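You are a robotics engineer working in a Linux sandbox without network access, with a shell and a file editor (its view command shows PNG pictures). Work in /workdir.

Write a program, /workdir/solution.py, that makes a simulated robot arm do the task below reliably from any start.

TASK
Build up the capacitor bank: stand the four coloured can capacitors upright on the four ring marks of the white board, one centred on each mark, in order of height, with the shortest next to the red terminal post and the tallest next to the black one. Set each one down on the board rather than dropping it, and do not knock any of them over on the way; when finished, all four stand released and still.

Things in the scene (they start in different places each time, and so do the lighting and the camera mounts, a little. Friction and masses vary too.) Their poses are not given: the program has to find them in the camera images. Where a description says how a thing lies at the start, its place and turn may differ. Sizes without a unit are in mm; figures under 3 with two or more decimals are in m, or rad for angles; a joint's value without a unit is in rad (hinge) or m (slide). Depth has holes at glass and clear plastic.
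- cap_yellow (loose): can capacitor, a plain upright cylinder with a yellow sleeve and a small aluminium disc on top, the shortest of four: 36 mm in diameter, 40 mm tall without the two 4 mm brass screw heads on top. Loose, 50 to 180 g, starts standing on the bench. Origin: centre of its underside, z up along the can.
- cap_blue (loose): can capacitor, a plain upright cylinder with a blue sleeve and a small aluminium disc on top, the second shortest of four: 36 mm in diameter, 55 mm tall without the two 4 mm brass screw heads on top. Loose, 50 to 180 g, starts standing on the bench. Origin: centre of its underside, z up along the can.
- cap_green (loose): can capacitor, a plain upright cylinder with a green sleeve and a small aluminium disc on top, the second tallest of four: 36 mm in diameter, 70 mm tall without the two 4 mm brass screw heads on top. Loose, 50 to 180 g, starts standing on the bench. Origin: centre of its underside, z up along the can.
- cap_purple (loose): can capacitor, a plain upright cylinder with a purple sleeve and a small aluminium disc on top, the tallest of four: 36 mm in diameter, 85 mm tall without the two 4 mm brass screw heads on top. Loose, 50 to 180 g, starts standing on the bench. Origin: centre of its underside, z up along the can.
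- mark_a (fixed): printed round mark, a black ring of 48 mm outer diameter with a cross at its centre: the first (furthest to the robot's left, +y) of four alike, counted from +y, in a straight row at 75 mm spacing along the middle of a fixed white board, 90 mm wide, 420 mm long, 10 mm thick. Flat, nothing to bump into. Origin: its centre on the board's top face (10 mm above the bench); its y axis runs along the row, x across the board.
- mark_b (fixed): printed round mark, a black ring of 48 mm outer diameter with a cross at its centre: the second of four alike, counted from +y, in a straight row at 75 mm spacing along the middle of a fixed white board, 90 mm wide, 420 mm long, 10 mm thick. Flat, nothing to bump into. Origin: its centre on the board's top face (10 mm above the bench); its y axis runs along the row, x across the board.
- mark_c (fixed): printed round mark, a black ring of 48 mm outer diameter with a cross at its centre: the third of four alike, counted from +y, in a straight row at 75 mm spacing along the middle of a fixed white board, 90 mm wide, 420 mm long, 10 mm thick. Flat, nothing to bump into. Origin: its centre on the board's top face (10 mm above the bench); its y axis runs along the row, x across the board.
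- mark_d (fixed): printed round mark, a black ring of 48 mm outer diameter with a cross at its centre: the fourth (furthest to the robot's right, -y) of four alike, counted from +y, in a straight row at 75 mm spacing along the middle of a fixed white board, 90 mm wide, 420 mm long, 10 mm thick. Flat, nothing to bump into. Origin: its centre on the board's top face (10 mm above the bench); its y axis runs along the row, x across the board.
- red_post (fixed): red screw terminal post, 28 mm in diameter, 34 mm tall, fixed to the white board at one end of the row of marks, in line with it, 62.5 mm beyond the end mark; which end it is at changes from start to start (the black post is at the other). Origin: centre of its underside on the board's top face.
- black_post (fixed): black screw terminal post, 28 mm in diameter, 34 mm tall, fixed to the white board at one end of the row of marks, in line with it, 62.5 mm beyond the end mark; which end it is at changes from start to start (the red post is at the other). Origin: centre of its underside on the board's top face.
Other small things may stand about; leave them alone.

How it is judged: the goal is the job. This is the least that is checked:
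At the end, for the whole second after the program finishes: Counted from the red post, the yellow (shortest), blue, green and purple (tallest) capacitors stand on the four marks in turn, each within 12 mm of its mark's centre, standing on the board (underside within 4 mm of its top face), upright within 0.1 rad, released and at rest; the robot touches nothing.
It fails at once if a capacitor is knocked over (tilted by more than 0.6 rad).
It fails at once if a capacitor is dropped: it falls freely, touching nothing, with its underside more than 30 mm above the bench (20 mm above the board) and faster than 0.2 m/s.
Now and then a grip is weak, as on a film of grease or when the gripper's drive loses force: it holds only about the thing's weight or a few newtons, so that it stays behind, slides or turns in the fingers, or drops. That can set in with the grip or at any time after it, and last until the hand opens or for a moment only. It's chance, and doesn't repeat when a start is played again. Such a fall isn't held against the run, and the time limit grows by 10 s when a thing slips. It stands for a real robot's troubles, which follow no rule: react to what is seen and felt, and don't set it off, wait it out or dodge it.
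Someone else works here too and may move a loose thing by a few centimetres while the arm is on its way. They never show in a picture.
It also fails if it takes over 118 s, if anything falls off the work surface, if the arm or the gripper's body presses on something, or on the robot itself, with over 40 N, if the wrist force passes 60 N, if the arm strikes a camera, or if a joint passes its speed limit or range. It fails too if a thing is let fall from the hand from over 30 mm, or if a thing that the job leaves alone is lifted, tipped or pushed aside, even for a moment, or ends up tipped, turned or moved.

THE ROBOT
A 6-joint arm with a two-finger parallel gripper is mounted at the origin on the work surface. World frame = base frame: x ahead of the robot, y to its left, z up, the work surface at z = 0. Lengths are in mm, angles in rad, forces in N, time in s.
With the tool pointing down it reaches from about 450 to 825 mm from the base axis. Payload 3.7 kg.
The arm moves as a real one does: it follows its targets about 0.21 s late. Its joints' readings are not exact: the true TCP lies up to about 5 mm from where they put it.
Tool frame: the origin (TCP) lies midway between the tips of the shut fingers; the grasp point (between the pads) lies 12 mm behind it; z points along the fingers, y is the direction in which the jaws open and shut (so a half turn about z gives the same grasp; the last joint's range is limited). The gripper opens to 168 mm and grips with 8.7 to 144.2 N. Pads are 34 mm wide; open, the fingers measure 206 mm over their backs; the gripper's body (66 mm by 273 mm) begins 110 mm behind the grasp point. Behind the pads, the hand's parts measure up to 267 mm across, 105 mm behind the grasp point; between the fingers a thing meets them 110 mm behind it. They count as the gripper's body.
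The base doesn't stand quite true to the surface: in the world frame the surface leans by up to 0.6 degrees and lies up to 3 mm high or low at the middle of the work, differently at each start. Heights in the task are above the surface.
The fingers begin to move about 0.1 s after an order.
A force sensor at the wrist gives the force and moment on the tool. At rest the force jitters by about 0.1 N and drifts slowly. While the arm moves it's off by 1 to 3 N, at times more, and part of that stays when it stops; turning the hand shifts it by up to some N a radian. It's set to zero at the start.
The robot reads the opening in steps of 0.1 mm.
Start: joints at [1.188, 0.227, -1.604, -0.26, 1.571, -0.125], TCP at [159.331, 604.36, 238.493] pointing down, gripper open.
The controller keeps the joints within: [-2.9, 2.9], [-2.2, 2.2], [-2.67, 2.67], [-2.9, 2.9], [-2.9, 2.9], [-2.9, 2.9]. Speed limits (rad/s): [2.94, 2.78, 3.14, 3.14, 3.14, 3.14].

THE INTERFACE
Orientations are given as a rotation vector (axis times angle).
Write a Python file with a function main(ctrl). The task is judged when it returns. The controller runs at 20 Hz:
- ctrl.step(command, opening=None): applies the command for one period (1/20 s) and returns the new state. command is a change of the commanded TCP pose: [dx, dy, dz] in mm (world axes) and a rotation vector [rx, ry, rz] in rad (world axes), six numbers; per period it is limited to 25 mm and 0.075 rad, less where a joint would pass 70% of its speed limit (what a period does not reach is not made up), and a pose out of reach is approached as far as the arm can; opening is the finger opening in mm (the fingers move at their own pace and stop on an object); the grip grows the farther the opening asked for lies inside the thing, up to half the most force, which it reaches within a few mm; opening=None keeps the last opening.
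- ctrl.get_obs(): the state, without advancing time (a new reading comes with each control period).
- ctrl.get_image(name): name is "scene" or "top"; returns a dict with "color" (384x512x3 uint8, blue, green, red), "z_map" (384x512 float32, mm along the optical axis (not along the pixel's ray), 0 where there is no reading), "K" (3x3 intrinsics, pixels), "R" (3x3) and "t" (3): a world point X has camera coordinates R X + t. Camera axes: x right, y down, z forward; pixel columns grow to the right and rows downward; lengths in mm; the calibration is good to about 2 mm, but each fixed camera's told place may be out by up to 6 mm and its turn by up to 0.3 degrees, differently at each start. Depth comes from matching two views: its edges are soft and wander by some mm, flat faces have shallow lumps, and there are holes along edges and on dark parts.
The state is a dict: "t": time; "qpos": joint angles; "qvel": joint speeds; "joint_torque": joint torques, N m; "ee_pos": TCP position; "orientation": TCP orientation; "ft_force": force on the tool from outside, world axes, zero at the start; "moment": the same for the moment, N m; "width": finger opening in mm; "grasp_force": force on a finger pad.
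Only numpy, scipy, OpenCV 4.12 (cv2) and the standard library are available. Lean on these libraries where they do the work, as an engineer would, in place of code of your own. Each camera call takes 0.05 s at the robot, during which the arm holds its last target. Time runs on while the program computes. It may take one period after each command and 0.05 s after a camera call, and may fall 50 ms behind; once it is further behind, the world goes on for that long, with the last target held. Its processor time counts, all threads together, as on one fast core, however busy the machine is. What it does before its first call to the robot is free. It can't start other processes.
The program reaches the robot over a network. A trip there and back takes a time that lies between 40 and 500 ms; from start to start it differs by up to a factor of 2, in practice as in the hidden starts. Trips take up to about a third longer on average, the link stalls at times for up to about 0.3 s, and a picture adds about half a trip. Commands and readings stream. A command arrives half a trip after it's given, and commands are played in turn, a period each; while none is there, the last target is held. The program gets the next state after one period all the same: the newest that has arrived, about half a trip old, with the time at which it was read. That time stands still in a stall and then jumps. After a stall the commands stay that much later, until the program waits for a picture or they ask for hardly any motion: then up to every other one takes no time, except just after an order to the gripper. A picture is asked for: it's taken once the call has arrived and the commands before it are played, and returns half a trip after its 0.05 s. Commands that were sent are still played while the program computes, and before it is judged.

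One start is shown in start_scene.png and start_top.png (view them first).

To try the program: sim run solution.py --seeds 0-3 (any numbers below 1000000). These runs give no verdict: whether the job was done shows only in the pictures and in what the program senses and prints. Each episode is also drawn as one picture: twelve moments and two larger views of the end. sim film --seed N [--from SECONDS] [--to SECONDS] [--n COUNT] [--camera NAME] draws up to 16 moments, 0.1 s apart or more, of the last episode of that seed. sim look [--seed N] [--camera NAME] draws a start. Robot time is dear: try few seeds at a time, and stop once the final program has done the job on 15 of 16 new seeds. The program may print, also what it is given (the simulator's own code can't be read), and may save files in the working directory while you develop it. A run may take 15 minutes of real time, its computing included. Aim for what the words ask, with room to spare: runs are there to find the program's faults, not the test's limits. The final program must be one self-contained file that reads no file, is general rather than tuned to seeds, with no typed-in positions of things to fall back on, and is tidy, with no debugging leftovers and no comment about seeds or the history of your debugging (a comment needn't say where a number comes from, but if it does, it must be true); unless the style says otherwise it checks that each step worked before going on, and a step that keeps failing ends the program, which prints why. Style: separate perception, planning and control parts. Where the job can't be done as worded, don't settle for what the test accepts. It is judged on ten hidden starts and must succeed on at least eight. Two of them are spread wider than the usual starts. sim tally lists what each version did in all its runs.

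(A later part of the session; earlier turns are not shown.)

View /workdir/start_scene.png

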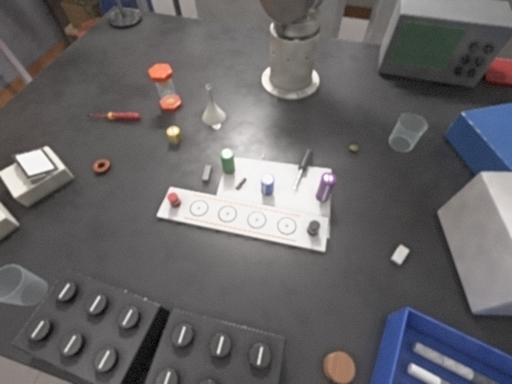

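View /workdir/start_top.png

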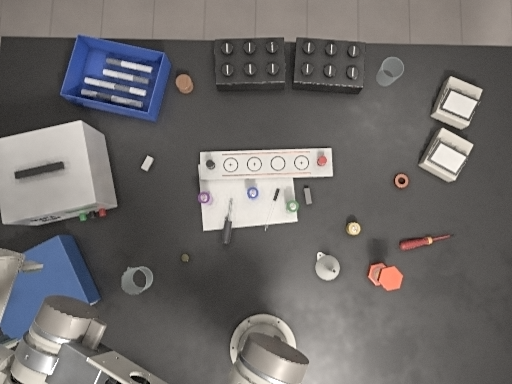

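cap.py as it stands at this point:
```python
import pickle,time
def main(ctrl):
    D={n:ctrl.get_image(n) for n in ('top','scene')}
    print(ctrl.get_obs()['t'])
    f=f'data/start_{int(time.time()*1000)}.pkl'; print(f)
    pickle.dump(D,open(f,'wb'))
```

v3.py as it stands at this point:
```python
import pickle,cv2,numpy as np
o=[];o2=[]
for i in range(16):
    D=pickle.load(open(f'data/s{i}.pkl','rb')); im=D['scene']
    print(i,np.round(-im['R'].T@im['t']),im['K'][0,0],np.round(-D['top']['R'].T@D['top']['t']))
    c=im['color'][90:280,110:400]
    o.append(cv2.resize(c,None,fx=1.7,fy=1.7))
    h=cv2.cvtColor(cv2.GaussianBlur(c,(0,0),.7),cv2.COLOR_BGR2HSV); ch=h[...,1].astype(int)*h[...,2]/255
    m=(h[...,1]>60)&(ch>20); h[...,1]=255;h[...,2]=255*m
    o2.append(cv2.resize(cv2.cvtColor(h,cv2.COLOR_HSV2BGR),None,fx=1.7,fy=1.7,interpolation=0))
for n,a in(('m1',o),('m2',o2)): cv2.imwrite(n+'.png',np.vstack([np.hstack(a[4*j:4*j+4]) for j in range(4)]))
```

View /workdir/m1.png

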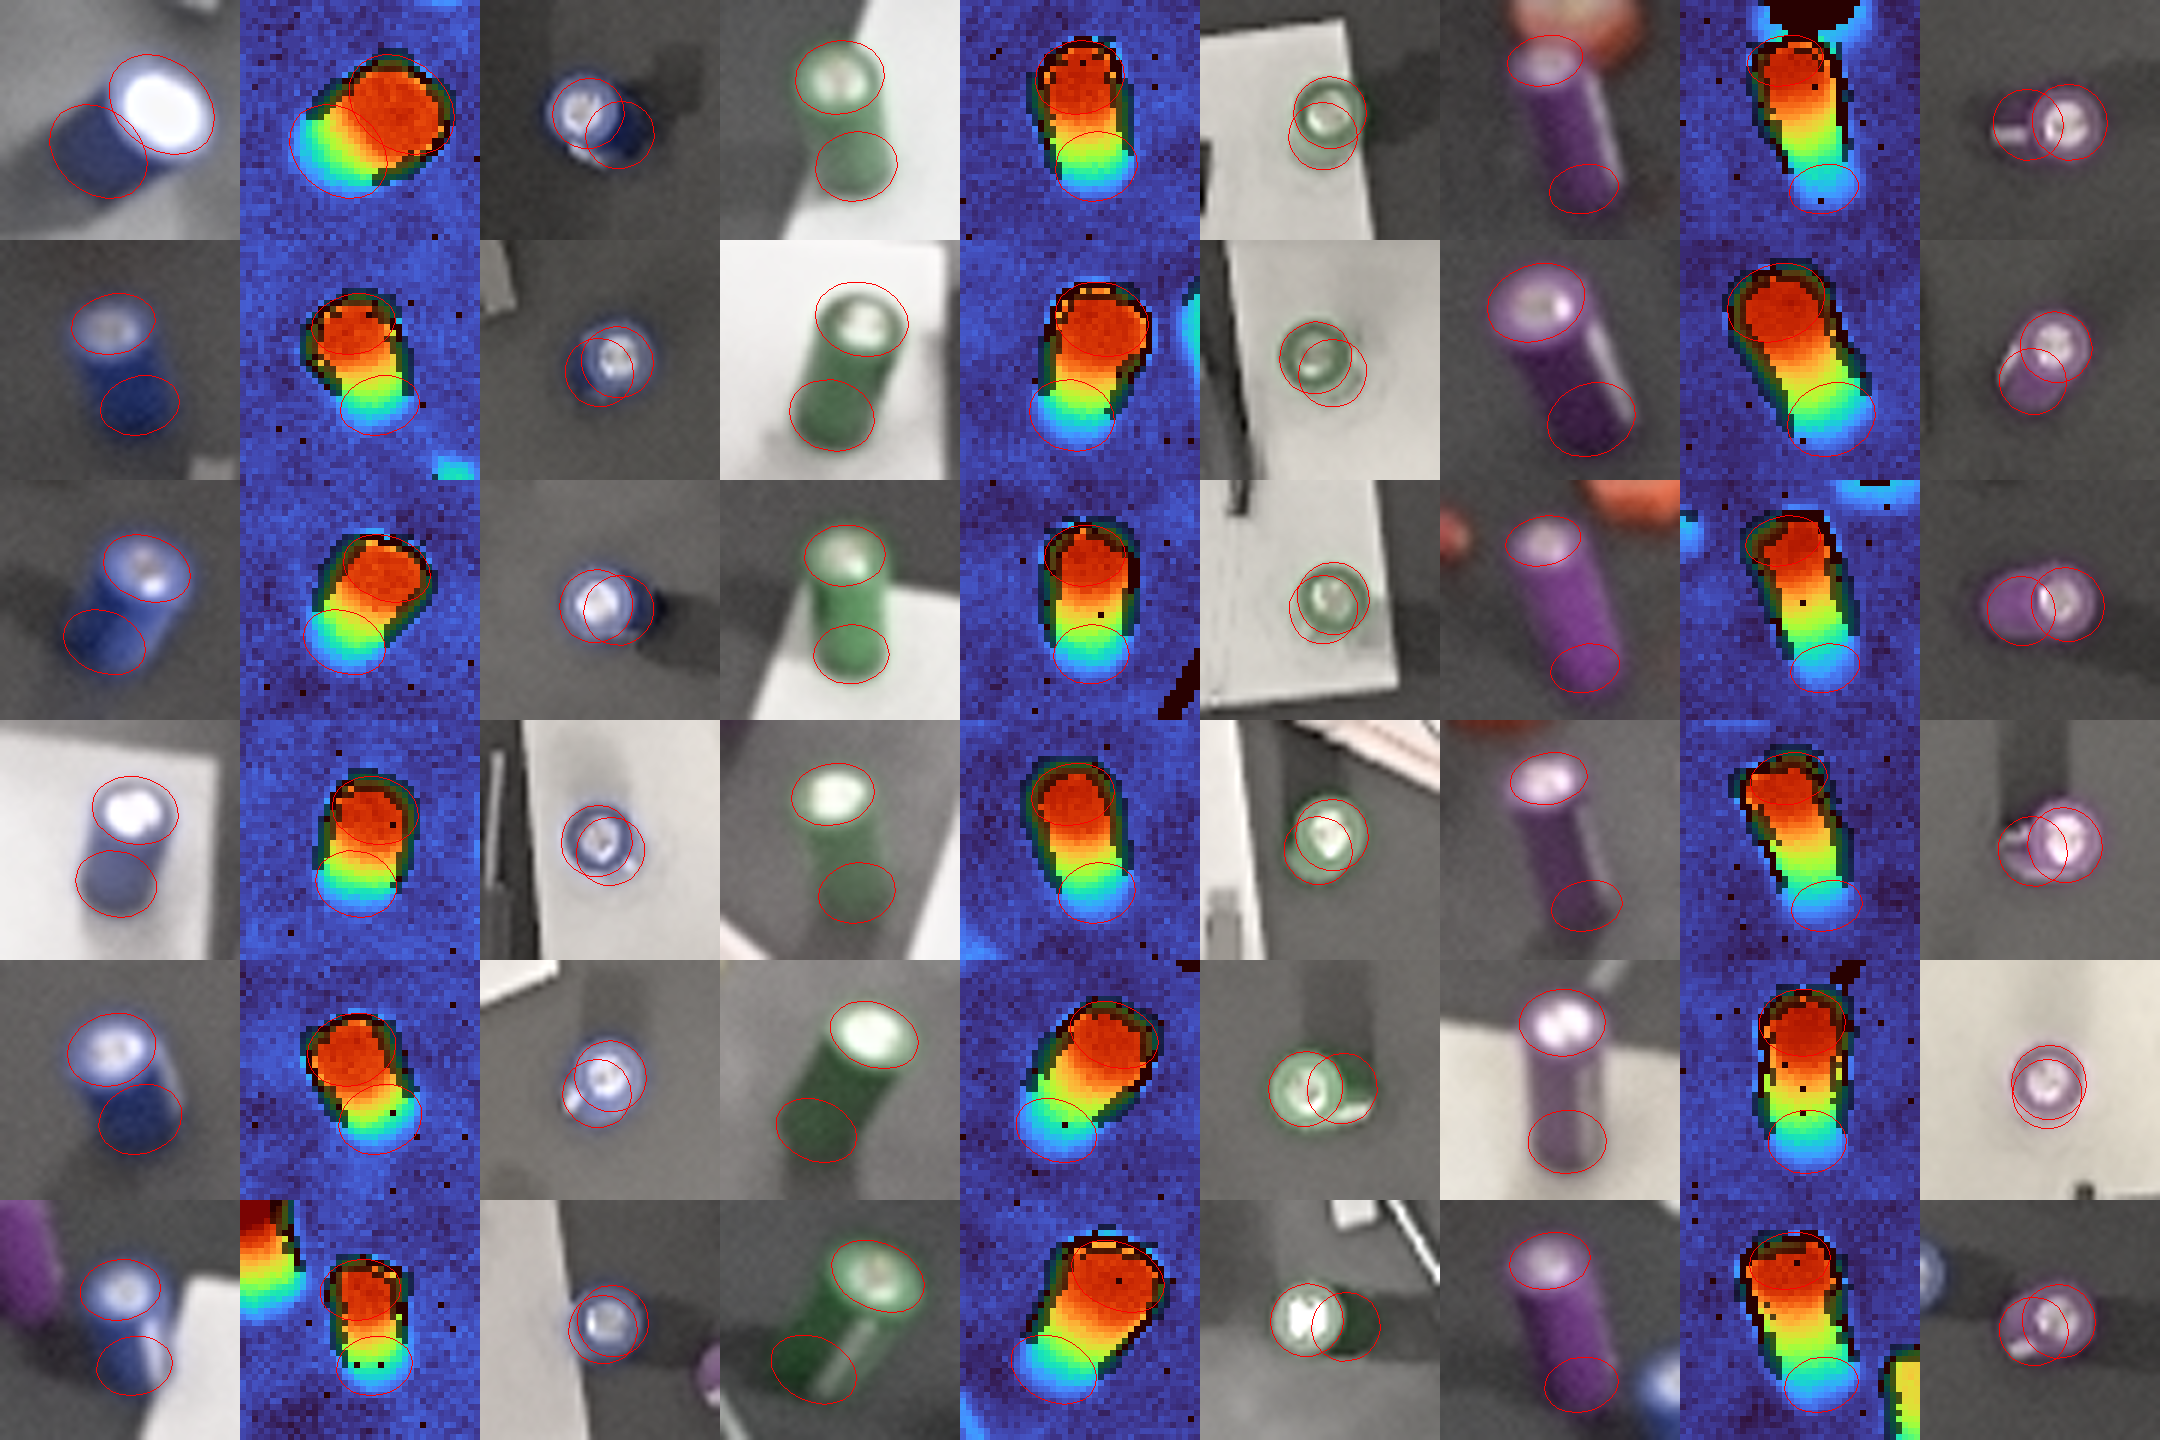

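```bash
cd /workdir; cp p_perc.py solution.py; cat >> solution.py <<'E'


@dataclass
class Hand:
    """Where the hand is; yaw is the direction in which the jaws open."""
    tip: np.ndarray
    yaw: float
    opening: float

    def frame(self):
        """x across the pads, y along the jaws, z up from the fingertips."""
        return Frame(Rotation.from_rotvec((self.yaw - np.pi / 2) * UP).as_matrix(), self.tip)

    def contains(self, points):
        """Which points may belong to the hand."""
        x, y, z = np.moveaxis(self.frame().inverse()(points), -1, 0)
        finger = ((abs(x) < PAD_HALF_WIDTH + 8) & (z > -4) & (abs(y) > self.opening / 2 - 4)
                  & (abs(y) < self.opening / 2 + FINGER_THICKNESS + 8))
        return finger | (z > BODY_LOW - 20)


def surface_evidence(view, centre, axis, height):
    """Shares of a supposed can's near side that the view confirms and that it sees through."""
    across = np.linalg.svd(axis[None])[2][1:]
    turns = np.linspace(0, 2 * np.pi, 16, endpoint=False)
    radial = np.column_stack([np.cos(turns), np.sin(turns)]) @ across
    sight = (view.eye - centre) / np.linalg.norm(view.eye - centre)
    facing = radial[radial @ sight > 0.6 * (radial @ sight).max()]
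    model = [centre + CAN_RADIUS * facing + along * axis
             for along in np.linspace(8 - height / 2, height / 2 - 4, 5)]
    model.append(centre + np.sign(axis @ sight) * height / 2 * axis + 8 * radial)
    model = np.vstack(model)
    seen = cv2.remap(view.depth, view.project(model)[None], None, cv2.INTER_NEAREST)[0]
    behind = (seen - view.to_camera(model)[:, 2])[seen > 0]
    return (abs(behind) < 8).sum() / len(model), (behind > 12).sum() / len(model)


def sleeve_patches(view, can, hand):
    """Point sets of the can-sized patches that have a can's colour."""
    mask = view.sleeve(can) & (view.points[..., 2] > 6) & (view.points[..., 2] < 130)
    mask &= ((view.points[..., :2] > Grid.LOW) & (view.points[..., :2] < Grid.HIGH)).all(-1)
    mask[mask] = ~hand.contains(view.points[mask])
    count, labels = cv2.connectedComponents(cv2.dilate(mask.astype(np.uint8), np.ones((3, 3))))
    points, labels = view.points[mask & view.solid], labels[mask & view.solid]
    patches = (points[labels == label] for label in range(1, count))
    return [p for p in patches if len(p) >= 10 and np.ptp(p[:, :2], axis=0).max() < 120]


def find_standing(view, can, board, hand):
    """Where a can stands upright on the bench or the board, or None."""
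    best, best_score = None, 0.0
    cloud = view.points[view.solid & (view.points[..., 2] > 7) & (view.points[..., 2] < 110)]
    for patch in sleeve_patches(view, can, hand):
        xy = np.median(patch, 0)[:2]
        xy = xy + 0.5 * CAN_RADIUS * unit(bearing(xy - view.eye[:2]))
        floor = board.floor(xy)
        near = cloud[np.linalg.norm(cloud[:, :2] - xy, axis=1) < 50]
        near = near[(near[:, 2] > floor + 7) & (near[:, 2] < floor + can.height + 7)
                    & ~hand.contains(near)]
        for margin in (10, 6):
            own = near[np.linalg.norm(near[:, :2] - xy, axis=1) < CAN_RADIUS + margin]
            if len(own) < 25:
                break
            xy = least_squares(
                lambda p: cylinder_distance(own, np.append(p, floor + can.height / 2), UP,
                                            can.height),
                xy, loss="cauchy", f_scale=2.0, max_nfev=15).x
        else:
            centre = np.append(xy, floor + can.height / 2)
            explained = (abs(cylinder_distance(patch, centre, UP, can.height)) < 5).mean()
            confirmed, refuted = surface_evidence(view, centre, UP, can.height)
            score = explained + confirmed - 2 * refuted
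            if explained > 0.75 and confirmed > 0.3 and refuted < 0.15 and score > best_score:
                best, best_score = xy, score
    return best


@dataclass
class Hold:
    """How a can sits in the hand."""
    side: float                                 # its centre, across the pads from the TCP
    drop: float                                 # its centre, below the TCP
    tilt: float = 0.0                           # about the jaw axis

    def centre(self):
        return np.array([self.side, 0.0, -self.drop])

    def axis(self):
        return np.array([np.sin(self.tilt), 0.0, np.cos(self.tilt)])

    def depth(self, can):
        """Its lowest point, below the TCP."""
        return self.drop + can.height / 2 * np.cos(self.tilt) + CAN_RADIUS * abs(np.sin(self.tilt))


def measure_hold(view, can, hand, expected):
    """How the can sits between the fingers now, or None if too little of it shows."""
    near = view.solid & (abs(view.points - hand.tip) < 110).all(-1)
    points = hand.frame().inverse()(view.points[near])
    keep = ((abs(points[:, 1]) < CAN_RADIUS - 5) & (abs(points[:, 0]) < 60) & (points[:, 2] < 85)
            & (view.points[near][:, 2] > BOARD_TOP + 6))
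    coloured = view.sleeve(can)[near]
    if (keep & coloured).sum() < 15:
        return None
    points = points[keep & (coloured | ((abs(points[:, 0]) < 25) & (points[:, 2] > 0)))]

    def residuals(p):
        hold = Hold(*p)
        misfit = cylinder_distance(points, hold.centre(), hold.axis(), can.height)
        return np.append(misfit, (p - prior) * [0.5, 0.3, 15.0])

    prior = np.array([expected.side, expected.drop, expected.tilt])
    starts = [prior + [0, slide, tilt] for slide in range(0, 50, 6)
              for tilt in (-0.5, -0.25, 0, 0.25, 0.5)]
    start = min(starts, key=lambda p: np.log1p((residuals(p) / 3) ** 2).sum())
    fit = least_squares(residuals, start, loss="cauchy", f_scale=2.0, x_scale=[1, 1, 0.03],
                        max_nfev=20)
    return Hold(*fit.x) if (abs(fit.fun) < 4).mean() > 0.7 else None


def locate_tip(view, hand):
    """Where the TCP really is, from the three faces of the gripper's body that show, or None."""
    frame = hand.frame()
    points = frame.inverse()(view.points[::2, ::2][view.solid[::2, ::2]])
    sides = np.sign(frame.inverse()(view.eye)[:2])
    x, y, z = (points * np.append(sides, 1.0)).T
    inside = (abs(x) < BODY_HALF[0] - 14, abs(y) < BODY_HALF[1] - 22,
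              (z > BODY_LOW + 28) & (z < BODY_HIGH - 16))
    faces = (inside[1] & inside[2], inside[0] & inside[2], inside[0] & inside[1] & (abs(y) > 55))
    rows, misfits = [], []
    for axis, (face, level) in enumerate(zip(faces, np.append(sides * BODY_HALF, BODY_HIGH))):
        misfit = points[:, axis] - level
        face = face & (abs(misfit) < 18)
        if face.sum() < 40:
            return None
        face &= abs(misfit - np.median(misfit[face])) < 4
        normal = np.eye(3)[axis]
        rows.append(np.hstack([np.tile(normal, (face.sum(), 1)), np.cross(points[face], normal)]))
        misfits.append(misfit[face])
    motion = np.linalg.lstsq(np.vstack(rows), np.concatenate(misfits), rcond=None)[0]
    return frame(motion[:3])


def map_clutter(views, cans, board, hand):
    """Height of the fixed things on each cell of a grid; the cans are left out."""
    grid = Grid(3.0)
    heights = np.zeros(grid.shape, np.float32)
    for view in views:
        raised = cv2.medianBlur(view.points[..., 2].astype(np.float32), 3) > 6.5
        points = view.points[view.solid & raised]
        keep = ((points[:, :2] > grid.LOW) & (points[:, :2] < grid.HIGH)).all(1)
        keep &= ~board.covers(points, 6.0) & (points[:, 2] < hand.tip[2])
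        for xy in cans.values():
            keep &= np.linalg.norm(points[:, :2] - xy, axis=1) > CAN_RADIUS + 12
        np.maximum.at(heights, grid.index(points[keep]), points[keep, 2])

    # Glass and clear plastic fill the space that is a hole in every depth picture.
    holes = [cv2.morphologyEx((~view.valid).astype(np.uint8), cv2.MORPH_OPEN, np.ones((2, 2)))
             for view in views]
    for z in range(4, 130, 12):
        level = grid.at_height(z)
        clear = np.all([view.sample(hole, level) > 0 for view, hole in zip(views, holes)], 0)
        for xy in cans.values():
            clear &= np.linalg.norm(grid.xy - xy, axis=-1) > CAN_RADIUS + 12
        heights[clear] = np.maximum(heights[clear], z + 8)

    heights[board.covers(grid.xy)] = BOARD_TOP
    for along in (-POST_STATION, POST_STATION):
        post = np.linalg.norm(grid.xy - board.station(along), axis=-1) < POST_RADIUS + 1
        heights[post] = BOARD_TOP + POST_HEIGHT
    return grid, heights


# ------------------------------------------------------------------------------ planning

GRIP_OPENING = 2 * CAN_RADIUS - 6
RELEASE_OPENING = 2 * CAN_RADIUS + 10
CARRY_GAP = 15.0                                # under a carried can
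YAWS = np.radians(np.arange(-200.0, 21.0, 5.0))  # these leave the last joint room on both sides


@dataclass
class Stance:
    """A way to put the fingers round a can."""
    tip_z: float
    yaw: float
    opening: float
    clearance: float


class Planner:
    """Chooses grasps and routes that keep clear of everything but the can in question."""

    def __init__(self, grid, clutter, board, eye, others):
        self.grid, self.board, self.eye = grid, board, eye
        self.heights = clutter.copy()
        for can, xy in others.items():
            disc = np.linalg.norm(grid.xy - xy, axis=-1) < CAN_RADIUS + 1
            self.heights[disc] = board.floor(xy) + can.height + SCREW_HEIGHT
        self.grown = {}

    def highest(self, xy, radius):
        """Height of the tallest thing within a radius of each place."""
        if radius not in self.grown:
            size = 2 * round(radius / self.grid.cell) + 1
            self.grown[radius] = cv2.dilate(
                np.minimum(self.heights, 255).astype(np.uint8),
                cv2.getStructuringElement(cv2.MORPH_ELLIPSE, (size, size)))
        return self.grown[radius][self.grid.index(xy)].astype(float)

    def clearances(self, xy, tip_z, opening):
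        """For each of YAWS, the hand's least distance from the things around a place."""
        offsets = self.grid.xy - xy
        near = (self.heights > 0) & (abs(offsets) < 180).all(-1)
        offsets, heights = offsets[near], self.heights[near]
        parts = ((PAD_HALF_WIDTH, opening / 2 + FINGER_THICKNESS, tip_z),
                 (*BODY_HALF, tip_z + BODY_LOW))
        result = np.full(len(YAWS), 40.0)
        for half_x, half_y, underside in parts:
            tall = (heights > underside - 8) & (np.hypot(*offsets.T) < np.hypot(half_x, half_y) + 40)
            if tall.any():
                across = abs(offsets[tall] @ unit(YAWS + np.pi / 2)) - half_x
                along = abs(offsets[tall] @ unit(YAWS)) - half_y
                gaps = np.hypot(np.maximum(across, 0), np.maximum(along, 0))
                result = np.minimum(result, gaps.min(0))
        return result

    def stance(self, xy, options, yaw_now):
        """The best yaw and (tip height, opening, cost) option at a place: clear of things,
        open to the scene camera, and reached with little turning."""
        hidden = np.cos(YAWS - bearing(self.eye[:2] - xy)) ** 2
        best, best_cost = None, np.inf
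        for tip_z, opening, option_cost in options:
            clearance = self.clearances(xy, tip_z, opening)
            cost = (0.06 * np.maximum(18 - clearance, 0) ** 2 + 4 * hidden
                    + 0.4 * abs(YAWS - yaw_now) + 0.4 * abs(YAWS + np.pi / 2) + option_cost)
            k = cost.argmin()
            if cost[k] < best_cost:
                best, best_cost = Stance(tip_z, YAWS[k], opening, clearance[k]), cost[k]
        return best

    def grasp(self, can, xy, yaw_now):
        """A deep grasp where there is room: it keeps hold of a can that slides some way."""
        deepest = max(12.0, can.height - 52)
        options = [(self.board.floor(xy) + tip_z, opening, 0.08 * (tip_z - deepest + 66 - opening))
                   for tip_z in np.arange(deepest, can.height - 19, 8.0)
                   for opening in (66.0, 52.0)]
        return self.stance(xy, options, yaw_now)

    def release(self, xy, tip_z, yaw_now):
        return self.stance(xy, [(tip_z, RELEASE_OPENING, 0.0)], yaw_now)

    def lowest_tip(self, xy, yaw, opening, finger_gap):
        """Lowest TCP height at which the fingers and the body pass over each place."""
        jaw = np.moveaxis(unit(yaw), 0, -1)
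        pad = np.moveaxis(unit(yaw + np.pi / 2), 0, -1)
        finger = (opening + FINGER_THICKNESS) / 2
        needs = [self.highest(xy + a * jaw + b * pad, 18.0) + finger_gap
                 for a in (-finger, 0.0, finger) for b in (-9.0, 9.0)]
        needs += [self.highest(xy + a * jaw, 57.0) + 20 - BODY_LOW for a in np.linspace(-110, 110, 5)]
        return np.max(needs, 0)

    def transit(self, hand, xy, yaw, opening):
        """Path round the base for the empty hand, and the TCP height that clears it."""
        radii = np.linspace(np.hypot(*hand.tip[:2]), np.hypot(*xy), 60)
        path = (radii * unit(np.linspace(bearing(hand.tip), bearing(xy), 60))).T
        yaws = np.linspace(hand.yaw, yaw, 60)
        return path, self.lowest_tip(path, yaws, max(opening, hand.opening) + 20, 22.0).max()

    def carry(self, start, goal, yaws, depth):
        """Path and TCP height for a held can.  It goes round things rather than over them, so
        that a can that slips has only a short way to fall, and lands on nothing."""
        vias = (start + goal) / 2 + np.mgrid[-200:201:25, -200:201:25].reshape(2, -1).T
        vias = vias[self.reachable(vias)]
        first, second = (np.linalg.norm(vias - end, axis=1)[:, None] for end in (start, goal))
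        share = np.linspace(0, 1, 70)
        run = share * (first + second)
        paths = (start + np.minimum(run / (first + 1e-6), 1)[..., None] * (vias - start)[:, None]
                 + np.maximum((run - first) / (second + 1e-6), 0)[..., None] * (goal - vias)[:, None])
        under = self.highest(paths, CAN_RADIUS + 9)
        needs = np.maximum(
            np.maximum(under, BOARD_TOP) + CARRY_GAP + depth,
            self.lowest_tip(paths, yaws[0] + share * (yaws[1] - yaws[0]), 2 * CAN_RADIUS, 12.0)).max(1)
        length = (first + second)[:, 0]
        cluttered = ((under > 0) & ~self.board.covers(paths, CAN_RADIUS + 12)).mean(1) * length
        too_near = (np.linalg.norm(paths, axis=-1) < min(np.hypot(*start), REACH[0]) - 1).any(1)
        k = np.argmin(length + 12 * needs + cluttered + 1e4 * too_near)
        return paths[k], needs[k]

    @staticmethod
    def reachable(xy):
        radius = np.linalg.norm(xy, axis=-1)
        return (radius > REACH[0]) & (radius < REACH[1])

    def resting_places(self, xy):
        """Which places can take a can: bare bench, or well inside the board."""
        tallest = self.highest(xy, CAN_RADIUS + 6)
        return (tallest == 0) | (self.board.covers(xy, -CAN_RADIUS) & (tallest <= BOARD_TOP))


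# ------------------------------------------------------------------------------- control

PERIOD = 0.05


class Arm:
    """Smooth, watched motions of the hand in the bench frame."""
    TURN_RATE = 1.3
    ACCELERATION = 900.0
    BUMP_FORCE = 12.0
    TOUCH_FORCE = 3.5

    def __init__(self, ctrl, to_bench):
        self.ctrl, self.to_bench = ctrl, to_bench
        self.state = ctrl.get_obs()
        self.opening = self.state["width"]
        self.target = np.array(self.state["ee_pos"], float)
        self.target_rot = Rotation.from_rotvec(self.state["orientation"])
        self.yaw = self.hand().yaw
        self.rest_force = np.array(self.state["ft_force"], float)

    @property
    def tip(self):
        """The commanded TCP."""
        return self.to_bench(self.target)

    @property
    def time(self):
        return self.state["t"]

    def hand(self):
        """The hand as the joints report it."""
        jaw = self.to_bench.rot @ Rotation.from_rotvec(self.state["orientation"]).as_matrix()[:, 1]
        yaw = (bearing(jaw) + 1.5 * np.pi) % (2 * np.pi) - 1.5 * np.pi
        return Hand(self.to_bench(self.state["ee_pos"]), yaw, self.state["width"])

    def push(self):
        """Force on the tool since it last rested."""
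        return self.state["ft_force"] - self.rest_force

    def step(self, tip=None, yaw=None):
        command = np.zeros(6)
        if tip is not None:
            self.yaw = self.yaw if yaw is None else yaw
            jaw = np.append(unit(self.yaw), 0.0)
            rot = Rotation.from_matrix(
                self.to_bench.rot.T @ np.column_stack([np.cross(jaw, -UP), jaw, -UP]))
            target = self.to_bench.inverse()(tip)
            command = np.append(target - self.target, (rot * self.target_rot.inv()).as_rotvec())
            self.target, self.target_rot = target, rot
        self.state = self.ctrl.step(command, self.opening)

    def wait(self, seconds):
        for _ in range(round(seconds / PERIOD)):
            self.step()

    def follow(self, path, yaw=None, speed=300.0, alarm=None):
        """Move through the points of a path.  Returns False if a bump or the alarm stopped it."""
        path = np.vstack([self.tip, path])
        run = np.append(0.0, np.cumsum(np.linalg.norm(np.diff(path, axis=0), axis=1)))
        first_yaw, turn = self.yaw, 0.0 if yaw is None else yaw - self.yaw
        duration = np.pi * max(run[-1] / (2 * speed), abs(turn) / (2 * self.TURN_RATE),
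                               np.sqrt(run[-1] / (2 * self.ACCELERATION)))
        count = int(duration / PERIOD) + 1
        for share in (1 - np.cos(np.pi * np.arange(1, count + 1) / count)) / 2:
            self.step(np.array([np.interp(share * run[-1], run, c) for c in path.T]),
                      first_yaw + share * turn)
            if self.interrupted(alarm):
                return False
        return True

    def move(self, xy=None, z=None, **how):
        tip = self.tip
        return self.follow([np.append(tip[:2] if xy is None else xy, tip[2] if z is None else z)],
                           **how)

    def interrupted(self, alarm):
        if np.linalg.norm(self.push()) > self.BUMP_FORCE:
            self.back_off()
            return True
        return alarm is not None and alarm()

    def back_off(self, way=2.0):
        """Take the target back to where the hand is, and a little way along the push."""
        goal = self.hand().tip + way * self.push() / np.linalg.norm(self.push())
        while np.linalg.norm(gap := goal - self.tip) > 1e-3:
            self.step(self.tip + gap * min(1.0, 15.0 / np.linalg.norm(gap)))

    def settle(self, alarm=None, tolerance=1.2):
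        """Wait for the arm to arrive.  Returns False if a bump or the alarm came first."""
        for _ in range(3):
            deadline = self.time + 1.5
            while self.time < deadline:
                self.step()
                if self.interrupted(alarm):
                    return False
                hand = self.hand()
                if (np.linalg.norm(hand.tip - self.tip) < tolerance
                        and abs(hand.yaw - self.yaw) < 0.01):
                    return True
            # The controller drops what it cannot do in a period, so ask for the rest again.
            goal, yaw = self.tip, self.yaw
            self.target, self.yaw = np.array(self.state["ee_pos"], float), self.hand().yaw
            self.target_rot = Rotation.from_rotvec(self.state["orientation"])
            if not self.follow([goal], yaw, speed=60.0, alarm=alarm):
                return False
        raise JobError(f"the arm cannot reach {np.round(self.tip)}")

    def tare(self):
        readings = []
        for _ in range(3):
            self.step()
            readings.append(self.state["ft_force"])
        self.rest_force = np.mean(readings, 0)

    def creep_down(self, lowest, speed=7.0):
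        """Sink until something bears the hand, or to a height.  Returns whether it touched."""
        self.tare()
        deadline = self.time + (self.tip[2] - lowest) / speed + 1.5
        while self.push()[2] < self.TOUCH_FORCE:
            if self.hand().tip[2] < lowest + 0.7 or self.time > deadline:
                return False
            self.step(self.tip - UP * min(speed * PERIOD, self.tip[2] - lowest))
        self.step(np.append(self.tip[:2], self.hand().tip[2]))
        return True

    def set_fingers(self, opening):
        """Order an opening and wait until the fingers have got there or stopped on something."""
        self.opening = opening
        start, widths = self.time, []
        while self.time < start + 2.5:
            self.step()
            widths.append((self.time, self.state["width"]))
            earlier = [width for time, width in widths if start + 0.3 < time < self.time - 0.09]
            if abs(self.state["width"] - opening) < 1.0 or (
                    earlier and abs(earlier[-1] - self.state["width"]) < 0.3
                    and self.state["width"] > opening and self.state["grasp_force"] > 0.5):
                return

    def has_can(self):
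        return abs(self.state["width"] - 2 * CAN_RADIUS) < 3.0

    def grip_failing(self):
        return not self.has_can() or self.state["grasp_force"] < 15.0


# ------------------------------------------------------------------------------- the job

class Job:
    MAX_TRIES = 6                               # per can
    MARK_TOLERANCE = 6.5
    TIME_LIMIT = 118.0

    def __init__(self, ctrl):
        self.ctrl = ctrl
        self.places = {}
        self.tries = dict.fromkeys(CANS, 0)

    def say(self, text):
        print(f"{self.arm.time:5.1f} s  {text}")

    def look(self):
        view = View(self.ctrl.get_image("scene"), self.scene_to_bench)
        self.arm.step()
        return view

    def planner(self, without=None):
        others = {can: xy for can, xy in self.places.items() if can is not without}
        return Planner(self.grid, self.clutter, self.board, self.eye, others)

    def survey(self):
        """Find the bench, the board, the cans and the clutter with both cameras."""
        for _ in range(4):
            images = [self.ctrl.get_image(name) for name in ("scene", "top")]
            frames = [level_bench(View(image)) for image in images]
            boards = [find_board(View(image, frame)) for image, frame in zip(images, frames)]
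            self.scene_to_bench = frames[0]
            self.arm = Arm(self.ctrl, frames[0])
            if not any(boards):
                continue
            self.board = boards[0] or boards[1]
            if all(boards):
                frames[1] = boards[0].frame().after(boards[1].frame().inverse()).after(frames[1])
            views = [View(image, frame) for image, frame in zip(images, frames)]
            self.eye, self.top_to_bench = views[0].eye, frames[1]
            self.update(views[0])
            self.update(views[1], [can for can in CANS if can not in self.places])
            if len(self.places) == len(CANS):
                self.grid, self.clutter = map_clutter(views, self.places, self.board, self.arm.hand())
                return
        raise JobError("cannot find the board and all four cans")

    def update(self, view, cans=CANS):
        """Note where cans stand in a view; returns those that were seen."""
        found = {can: find_standing(view, can, self.board, self.arm.hand()) for can in cans}
        found = {can: xy for can, xy in found.items() if xy is not None}
        for can, xy in found.items():
            if can in self.places and distance(xy, self.places[can]) > 10:
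                self.say(f"{can.name} has moved by {distance(xy, self.places[can]):.0f} mm")
        self.places.update(found)
        return found

    def travel(self, xy, z, yaw, opening):
        """Take the empty hand to a pose, over everything on the way."""
        arm = self.arm
        path, height = self.planner().transit(Hand(arm.tip, arm.yaw, arm.opening), xy, yaw, opening)
        height = max(height, z)
        done = height <= arm.tip[2] or arm.move(z=height, speed=200.0)
        arm.opening = opening
        heights = np.linspace(arm.tip[2], height, len(path))
        done = done and arm.follow(np.column_stack([path, heights]), yaw, speed=450.0)
        done = done and (height - z < 0.5 or arm.move(z=z, speed=200.0))
        if not (done and arm.settle()):
            raise JobError("the empty hand bumped into something")

    def calibrate(self):
        """Show the scene camera a corner of the gripper's body, and correct the arm's frame."""
        arm = self.arm
        xy = (self.board.centre + np.mean(list(self.places.values()), 0)) / 2
        xy *= max(1.0, 500.0 / np.hypot(*xy))
        for turn in (0.8, 0.65, 0.95):
            self.travel(xy, 130.0, bearing(self.eye[:2] - xy) - turn, 66.0)
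            view = self.look()
            tip = locate_tip(view, arm.hand())
            if tip is not None:
                error = tip - arm.hand().tip
                arm.to_bench = Frame(np.eye(3), error).after(arm.to_bench)
                self.say(f"camera and arm differ by {np.round(error, 1)} mm")
                self.update(view)
                return
        raise JobError("cannot make out the gripper in the scene camera")

    def pending(self):
        return [can for can in CANS
                if distance(self.places[can], self.board.mark(can)) > self.MARK_TOLERANCE]

    def choose(self):
        """The nearest can to do that has a free mark and room for the fingers."""
        def cost(can):
            xy = self.places[can]
            blocked = any(distance(place, self.board.mark(can)) < 2 * CAN_RADIUS + 12
                          for other, place in self.places.items() if other is not can)
            room = self.planner(can).grasp(can, xy, self.arm.yaw).clearance
            return distance(xy, self.arm.tip) + 60 * max(14 - room, 0) + 1e4 * blocked
        return min(self.pending(), key=cost)

    def approach(self, can):
        """Hover just over a can until a fresh look agrees with the plan; returns the grasp."""
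        arm = self.arm
        for _ in range(5):
            xy = self.places[can]
            grasp = self.planner(can).grasp(can, xy, arm.yaw)
            hover = self.board.floor(xy) + can.height + SCREW_HEIGHT + 14
            before = dict(self.places)
            self.travel(xy, max(hover, grasp.tip_z), grasp.yaw, grasp.opening)
            if can not in self.update(self.look()):
                self.inspect([can])
                if distance(self.places[can], xy) < 6:
                    self.travel(self.places[can], hover, grasp.yaw, grasp.opening)
            if all(distance(self.places[other], before[other]) < 8 for other in CANS):
                if grasp.clearance < 3:
                    raise JobError(f"no room for the fingers round {can.name}")
                return grasp
        raise JobError(f"{can.name} does not stay in one place")

    def pick(self, can):
        """Grip a can; returns how it sits in the hand, or None if that failed."""
        arm = self.arm
        grasp = self.approach(can)
        arm.tare()
        arrived = (arm.move(self.places[can], speed=60.0) and arm.move(z=grasp.tip_z, speed=90.0)
                   and arm.settle())
        if arrived:
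            self.update(self.look(), [can])
            xy = self.places[can]
            if distance(xy, arm.tip) < 8:
                arm.set_fingers(GRIP_OPENING)
                if not arm.grip_failing():
                    middle = self.board.floor(xy) + can.height / 2
                    side, _, up = arm.hand().frame().inverse()(np.append(xy, middle))
                    return Hold(side, -up)
        self.say(f"no firm grip on {can.name}")
        self.let_go(can, grasp.opening)
        return None

    def check_hold(self, can, hold):
        """Look at the held can.  Returns how it sits, and whether the grip has been sound."""
        seen = measure_hold(self.look(), can, self.arm.hand(), hold)
        if seen and (seen.drop > hold.drop + 6 or abs(seen.tilt - hold.tilt) > 0.2):
            return seen, False
        return hold, not self.arm.grip_failing()

    def carry(self, can, hold):
        """Take the held can to its mark, checking it after the lift, before the board's edge and
        over the mark.  Returns how it sits and whether it got there in a sound grip."""
        arm, mark, planner = self.arm, self.board.mark(can), self.planner(can)
        release = planner.release(mark, BOARD_TOP + hold.depth(can), arm.yaw)
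        if release.clearance < 3:
            return hold, False
        goal = mark - hold.side * unit(release.yaw - np.pi / 2)
        path, height = planner.carry(arm.tip[:2], goal, (arm.yaw, release.yaw), hold.depth(can))
        poses = np.column_stack([path, np.full(len(path), height),
                                 np.linspace(arm.yaw, release.yaw, len(path))])
        edge = np.argmax(self.board.covers(path, CAN_RADIUS + 6))
        if distance(path[0], path[edge]) < 30:
            edge = 1
        for leg in (poses[:1], poses[1:edge], poses[edge:]):
            if len(leg) == 0:
                continue
            moved = (arm.follow(leg[:, :3], leg[-1, 3], speed=220.0, alarm=arm.grip_failing)
                     and arm.settle(arm.grip_failing))
            if not moved:
                arm.settle()
            hold, sound = self.check_hold(can, hold)
            if not (moved and sound):
                return hold, False
        return hold, True

    def set_down(self, can, hold):
        """Lower the held can until it stands."""
        arm = self.arm
        xy = arm.hand().frame()(hold.centre())[:2]
        contact = self.board.floor(xy) + hold.depth(can)
        if arm.tip[2] > contact + 8:
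            arm.move(z=contact + 7, speed=50.0)
            arm.settle()
        touched = arm.creep_down(contact - 5)
        self.places[can] = xy
        return touched

    def let_go(self, can, opening=RELEASE_OPENING):
        """Open the fingers and lift them clear of the can."""
        arm = self.arm
        arm.set_fingers(opening)
        arm.wait(0.1)
        arm.tare()
        top = self.board.floor(self.places[can]) + can.height + SCREW_HEIGHT
        if not arm.move(z=max(top + 22, arm.tip[2]), speed=150.0):
            raise JobError(f"the fingers caught on something when letting go of {can.name}")

    def recover(self, can, hold):
        """After a slip, stand the can at the nearest free place so as to grip it anew."""
        arm = self.arm
        self.say(f"{can.name} is not held soundly")
        if arm.has_can():
            planner = self.planner(can)
            shifts = np.mgrid[-60:61:4, -60:61:4].reshape(2, -1).T
            shifts = shifts[np.argsort(np.hypot(*shifts.T))]
            xy = arm.hand().frame()(hold.centre())[:2]
            for shift in shifts[planner.resting_places(xy + shifts)]:
                tip_z = self.board.floor(xy + shift) + hold.depth(can)
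                room = planner.clearances(arm.tip[:2] + shift, tip_z, RELEASE_OPENING)
                if np.interp(arm.yaw, YAWS, room) > 5:
                    break
            else:
                raise JobError(f"no free place to put {can.name} down")
            if shift.any():
                way = xy + np.linspace(0, 1, 20)[:, None] * shift
                clear = planner.highest(way, CAN_RADIUS + 3).max() + 6 + hold.depth(can)
                arm.move(z=max(arm.tip[2], clear), speed=60.0)
                arm.move(arm.tip[:2] + shift, speed=80.0)
                arm.settle()
                hold, _ = self.check_hold(can, hold)
            self.set_down(can, hold)
        else:
            self.places[can] = arm.tip[:2]
        self.let_go(can)
        arm.settle()
        if can not in self.update(self.look()):
            self.inspect([can])

    def transfer(self, can):
        hold = self.pick(can)
        if hold is None:
            return
        hold, arrived = self.carry(can, hold)
        if not arrived:
            self.recover(can, hold)
            return
        touched = self.set_down(can, hold)
        self.let_go(can)
        self.say(f"{can.name} set down" + ("" if touched else " without feeling the board"))

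    def inspect(self, cans):
        """Take the hand out of the way and find cans afresh."""
        missing = list(cans)
        side = np.sign(self.arm.tip[1]) or 1.0
        for xy in (self.arm.tip[:2] * 480.0 / np.hypot(*self.arm.tip[:2]), 480.0 * unit(-0.6 * side)):
            self.travel(xy, 190.0, np.clip(bearing(self.eye[:2] - xy) - np.pi / 2, -2.4, -0.7), 66.0)
            seen = self.update(self.look())
            missing = [can for can in missing if can not in seen]
            if not missing:
                return
        raise JobError(f"{missing[0].name} is not to be seen standing")

    def run(self):
        self.survey()
        self.calibrate()
        while self.pending():
            can = self.choose()
            self.tries[can] += 1
            if self.tries[can] > self.MAX_TRIES:
                raise JobError(f"{can.name} failed {self.MAX_TRIES} times")
            self.transfer(can)
            if not self.pending():
                self.inspect(CANS)
        errors = (f"{can.name} {distance(self.places[can], self.board.mark(can)):.1f}" for can in CANS)
        self.say("done; mm from the marks: " + ", ".join(errors))


def main(ctrl):
    try:
        Job(ctrl).run()
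    except JobError as error:
        print(f"Stopped: {error}")
E
cat > mkdev.py <<'E'
import sys
s=open('solution.py').read().replace('def main(ctrl):','def real_main(ctrl):')
s+='''
import pickle,time as _t,traceback
class Spy:
    def __init__(s,c): s.c=c; s.log=[]; s.im=[]; s.ev=[]
    def step(s,cmd,o=None):
        r=s.c.step(cmd,o); s.log.append((np.array(cmd),o,r)); return r
    def get_obs(s): return s.c.get_obs()
    def get_image(s,n):
        im=s.c.get_image(n); s.im.append((n,im,s.c.get_obs())); return im
def main(ctrl):
    spy=Spy(ctrl); job=Job(spy); G=globals(); np.set_printoptions(precision=1,suppress=True)
    def wrap(o,n,show):
        f=o[n] if isinstance(o,dict) else getattr(o,n)
        def g(*a,**k):
            t0=ctrl.get_obs()['t']; r=f(*a,**k); spy.ev.append((t0,ctrl.get_obs()['t'],n,show(a,r))); return r
        if isinstance(o,dict): o[n]=g
        else: setattr(o,n,g)
    H=lambda h: h and f"side {h.side:.1f} drop {h.drop:.1f} tilt {h.tilt:.2f}"
    wrap(G,'measure_hold',lambda a,r:f"{a[1].name} exp {H(a[3])} -> {H(r)} tip {a[2].tip} F {job.arm.state['grasp_force']:.0f} w {job.arm.state['width']:.1f}")
    wrap(Job,'approach',lambda a,r:f"{a[1].name} {job.places[a[1]]} {r}")
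    wrap(Job,'update',lambda a,r:str({c.name:x for c,x in r.items()}))
    wrap(Planner,'release',lambda a,r:f"{a[1]} {r}")
    wrap(Planner,'carry',lambda a,r:f"bottom {r[1]-a[4]:.0f} len {np.linalg.norm(np.diff(r[0],axis=0),axis=1).sum():.0f}")
    wrap(Arm,'creep_down',lambda a,r:f"{r} at {a[0].hand().tip[2]-a[1]-5:.1f} from expected")
    wrap(Job,'let_go',lambda a,r:'')
    EXTRA
    try: job.run()
    except JobError as e: print('Stopped:',e)
    except Exception: print(traceback.format_exc())
    top=ctrl.get_image('top'); spy.im.append(('top',top,ctrl.get_obs()))
    f=f'data/run_{int(_t.time()*1000)%10**8}.pkl'; print(f)
    fr=lambda F:(F.rot,F.shift)
    pickle.dump(dict(log=spy.log,im=spy.im,ev=spy.ev,scene=fr(job.scene_to_bench),arm=fr(job.arm.to_bench),board=(job.board.centre,job.board.angle)),open(f,'wb'))
'''
s=s.replace('EXTRA',open(sys.argv[1]).read().replace('\n','\n    ') if len(sys.argv)>1 else 'pass')
open('dev.py','w').write(s)
E
cat > t2.py <<'E'
from solution import *
import pickle,time
np.set_printoptions(precision=1,suppress=True,linewidth=170)
class C:
    def __init__(s,D): s.D=D
    def get_image(s,n): return s.D[n]
    def get_obs(s): return dict(t=0,width=168,ee_pos=np.array([159.3,604.4,238.5]),orientation=np.array([2.488,1.917,0]),ft_force=np.zeros(3))
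out=[]
for i in range(16):
    j=Job(C(pickle.load(open(f'data/s{i}.pkl','rb')))); t=time.time(); j.survey(); t=time.time()-t
    I=cv2.applyColorMap(np.clip(j.planner().heights*1.6+25*(j.planner().heights>0),0,255).astype(np.uint8),cv2.COLORMAP_TURBO)
    P=lambda p:((np.array(p)-Grid.LOW)/3)[...,::-1].astype(np.int32)
    print(i,round(t,2))
    for c in CANS:
        t=time.time();pl=j.planner(c); g=pl.grasp(c,j.places[c],-1.5); r=pl.release(j.board.mark(c),10+g.tip_z,g.yaw); p,h=pl.carry(j.places[c],j.board.mark(c),(g.yaw,r.yaw),g.tip_z)
        print('  ',c.name,j.places[c],g.tip_z,round(np.degrees(g.yaw)),g.opening,round(g.clearance),'|',round(np.degrees(r.yaw)),round(r.clearance),'| bottom',h-g.tip_z,round(time.time()-t,3))
        cv2.polylines(I,[P(p)],False,(255,255,255))
        cv2.polylines(I,[P([p[0]-50*unit(g.yaw),p[0]+50*unit(g.yaw)])],False,(0,0,255))
    out.append(I[::-1,::-1])
cv2.imwrite('m1.png',np.vstack([np.hstack(out[4*j:4*j+4]) for j in range(4)]))
E
python3 t2.py
```

View /workdir/m1.png

```text
0 0.36
   yellow [457.4  66.7] 20.0 -65 52.0 17 | -50 18 | bottom 25.0 0.028
   blue [571.6 371. ] 28.0 -130 66.0 22 | -45 40 | bottom 25.0 0.034
   green [526.5 -64.1] 34.0 -65 66.0 40 | -40 40 | bottom 25.0 0.041
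   purple [ 331.5 -290.2] 33.0 -55 66.0 40 | -35 25 | bottom 25.0 0.04
1 0.33
   yellow [488.  -24.3] 20.0 -75 66.0 18 | -140 18 | bottom 25.0 0.029
   blue [ 425.8 -204. ] 28.0 -60 66.0 40 | -90 40 | bottom 34.0 0.031
   green [454.8 160.7] 42.0 -90 66.0 40 | -85 40 | bottom 25.0 0.042
   purple [ 569.4 -171.9] 41.0 -50 66.0 40 | -40 16 | bottom 25.0 0.041
2 0.32
   yellow [490.1  98.3] 20.0 -85 66.0 40 | -60 20 | bottom 25.0 0.028
   blue [361.  288.8] 28.0 -100 66.0 40 | -55 40 | bottom 25.0 0.031
   green [419.7 -57.4] 26.0 -70 66.0 40 | -50 40 | bottom 25.0 0.04
   purple [ 366.4 -307.5] 33.0 -55 66.0 40 | -50 26 | bottom 25.0 0.041
3 0.31
   yellow [400.3 156. ] 12.0 -90 66.0 22 | -50 20 | bottom 29.0 0.027
   blue [ 498.7 -278.7] 28.0 -50 66.0 31 | -60 40 | bottom 28.0 0.031
   green [409.3 248.6] 34.0 -100 66.0 23 | -80 40 | bottom 31.0 0.04
   purple [499.7 -34.2] 41.0 -70 66.0 40 | -50 19 | bottom 29.0 0.041
4 0.32
   yellow [497.   79.3] 20.0 -85 66.0 28 | -50 25 | bottom 25.0 0.027
   blue [427.4 163.6] 28.0 -110 66.0 20 | -55 40 | bottom 25.0 0.032
   green [ 455.  -125.9] 34.0 -60 66.0 40 | -55 40 | bottom 26.0 0.041
   purple [ 359.6 -235.1] 33.0 -60 66.0 40 | -60 20 | bottom 25.0 0.041
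5 0.33
   yellow [475.9 289.1] 12.0 -105 66.0 40 | -35 17 | bottom 25.0 0.029
   blue [ 452.4 -233.7] 28.0 -55 66.0 40 | -50 40 | bottom 25.0 0.033
   green [548.1 162.5] 26.0 -105 66.0 17 | -60 40 | bottom 25.0 0.043
   purple [559.3 -52.6] 33.0 -65 66.0 40 | -35 18 | bottom 25.0 0.043
6 0.31
   yellow [ 458.8 -107.6] 12.0 -65 66.0 18 | -120 19 | bottom 25.0 0.028
   blue [ 551.2 -157.7] 20.0 -45 66.0 18 | -85 40 | bottom 25.0 0.033
   green [345.1 313.1] 26.0 -105 66.0 31 | -75 40 | bottom 25.0 0.041
   purple [435.8 -16.6] 33.0 -75 66.0 24 | -15 18 | bottom 25.0 0.042
7 0.31
   yellow [466.3   7. ] 20.0 -80 66.0 21 | -35 17 | bottom 25.0 0.028
   blue [ 397.5 -129.6] 12.0 -75 66.0 17 | -65 40 | bottom 25.0 0.032
   green [ 554.1 -264.5] 26.0 -45 66.0 40 | -50 40 | bottom 25.0 0.041
   purple [479.6 274.4] 41.0 -105 66.0 40 | -35 17 | bottom 29.0 0.041
8 0.31
   yellow [555.2 119.4] 20.0 -90 66.0 31 | -35 17 | bottom 25.0 0.03
   blue [ 490.6 -126.5] 20.0 -30 66.0 18 | -65 40 | bottom 25.0 0.034
   green [379.  246.1] 26.0 -95 66.0 33 | -60 40 | bottom 25.0 0.042
   purple [ 380.  -248.1] 33.0 -60 66.0 40 | -35 18 | bottom 25.0 0.042
9 0.33
   yellow [494.5 275.7] 20.0 -70 66.0 12 | -35 20 | bottom 25.0 0.028
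   blue [455.5 132.2] 28.0 -115 66.0 17 | -55 40 | bottom 25.0 0.034
   green [ 523.1 -209.3] 34.0 -45 66.0 19 | -60 40 | bottom 25.0 0.044
   purple [ 509.4 -124.2] 33.0 -50 66.0 18 | -40 16 | bottom 25.0 0.044
10 0.36
   yellow [499.5  81.3] 20.0 -85 66.0 25 | -45 16 | bottom 25.0 0.033
   blue [ 465.  -303.8] 20.0 -45 66.0 40 | -65 40 | bottom 25.0 0.036
   green [350.3 317.1] 26.0 -100 66.0 27 | -85 40 | bottom 25.0 0.043
   purple [ 469.  -141.7] 33.0 -60 66.0 40 | -45 17 | bottom 27.0 0.043
11 0.34
   yellow [ 517.7 -133.8] 12.0 -55 66.0 32 | -40 18 | bottom 25.0 0.032
   blue [487.1 140. ] 20.0 -90 66.0 40 | -50 40 | bottom 25.0 0.036
   green [408.2 191.1] 26.0 -90 66.0 40 | -65 40 | bottom 25.0 0.043
   purple [ 477.8 -199.6] 33.0 -50 66.0 38 | -45 16 | bottom 25.0 0.045
12 0.33
   yellow [ 336.2 -347.4] 12.0 -60 66.0 22 | -35 18 | bottom 59.0 0.031
   blue [ 459.6 -178.9] 20.0 -55 66.0 15 | -75 40 | bottom 25.0 0.036
   green [350.  275.3] 26.0 -100 66.0 40 | -95 40 | bottom 25.0 0.046
   purple [478.6 -34.2] 33.0 -105 66.0 18 | -140 18 | bottom 25.0 0.047
13 0.37
   yellow [415.3 168.2] 20.0 -90 66.0 40 | -45 19 | bottom 25.0 0.03
   blue [ 440.4 -106.2] 28.0 -65 66.0 17 | -80 40 | bottom 27.0 0.036
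   green [404.  359.1] 26.0 -140 66.0 8 | -70 40 | bottom 59.0 0.048
   purple [ 413.6 -173.1] 33.0 -60 66.0 21 | -45 18 | bottom 38.0 0.045
14 0.35
   yellow [446.3 -80.7] 20.0 -30 66.0 16 | -55 17 | bottom 25.0 0.031
   blue [377.5 278.1] 28.0 -100 66.0 40 | -65 40 | bottom 27.0 0.035
   green [450.7   4.6] 26.0 -65 52.0 15 | -55 40 | bottom 25.0 0.046
   purple [ 398.  -200.2] 33.0 -60 66.0 40 | -50 21 | bottom 25.0 0.046
15 0.34
   yellow [463.3 -23.6] 20.0 -75 66.0 34 | -35 18 | bottom 25.0 0.031
   blue [552.  155.4] 28.0 -90 66.0 40 | -65 40 | bottom 25.0 0.037
   green [453.5 269.7] 34.0 -105 66.0 40 | -50 40 | bottom 29.0 0.045
   purple [ 520.7 -192.3] 33.0 -55 66.0 40 | -35 18 | bottom 25.0 0.045
```

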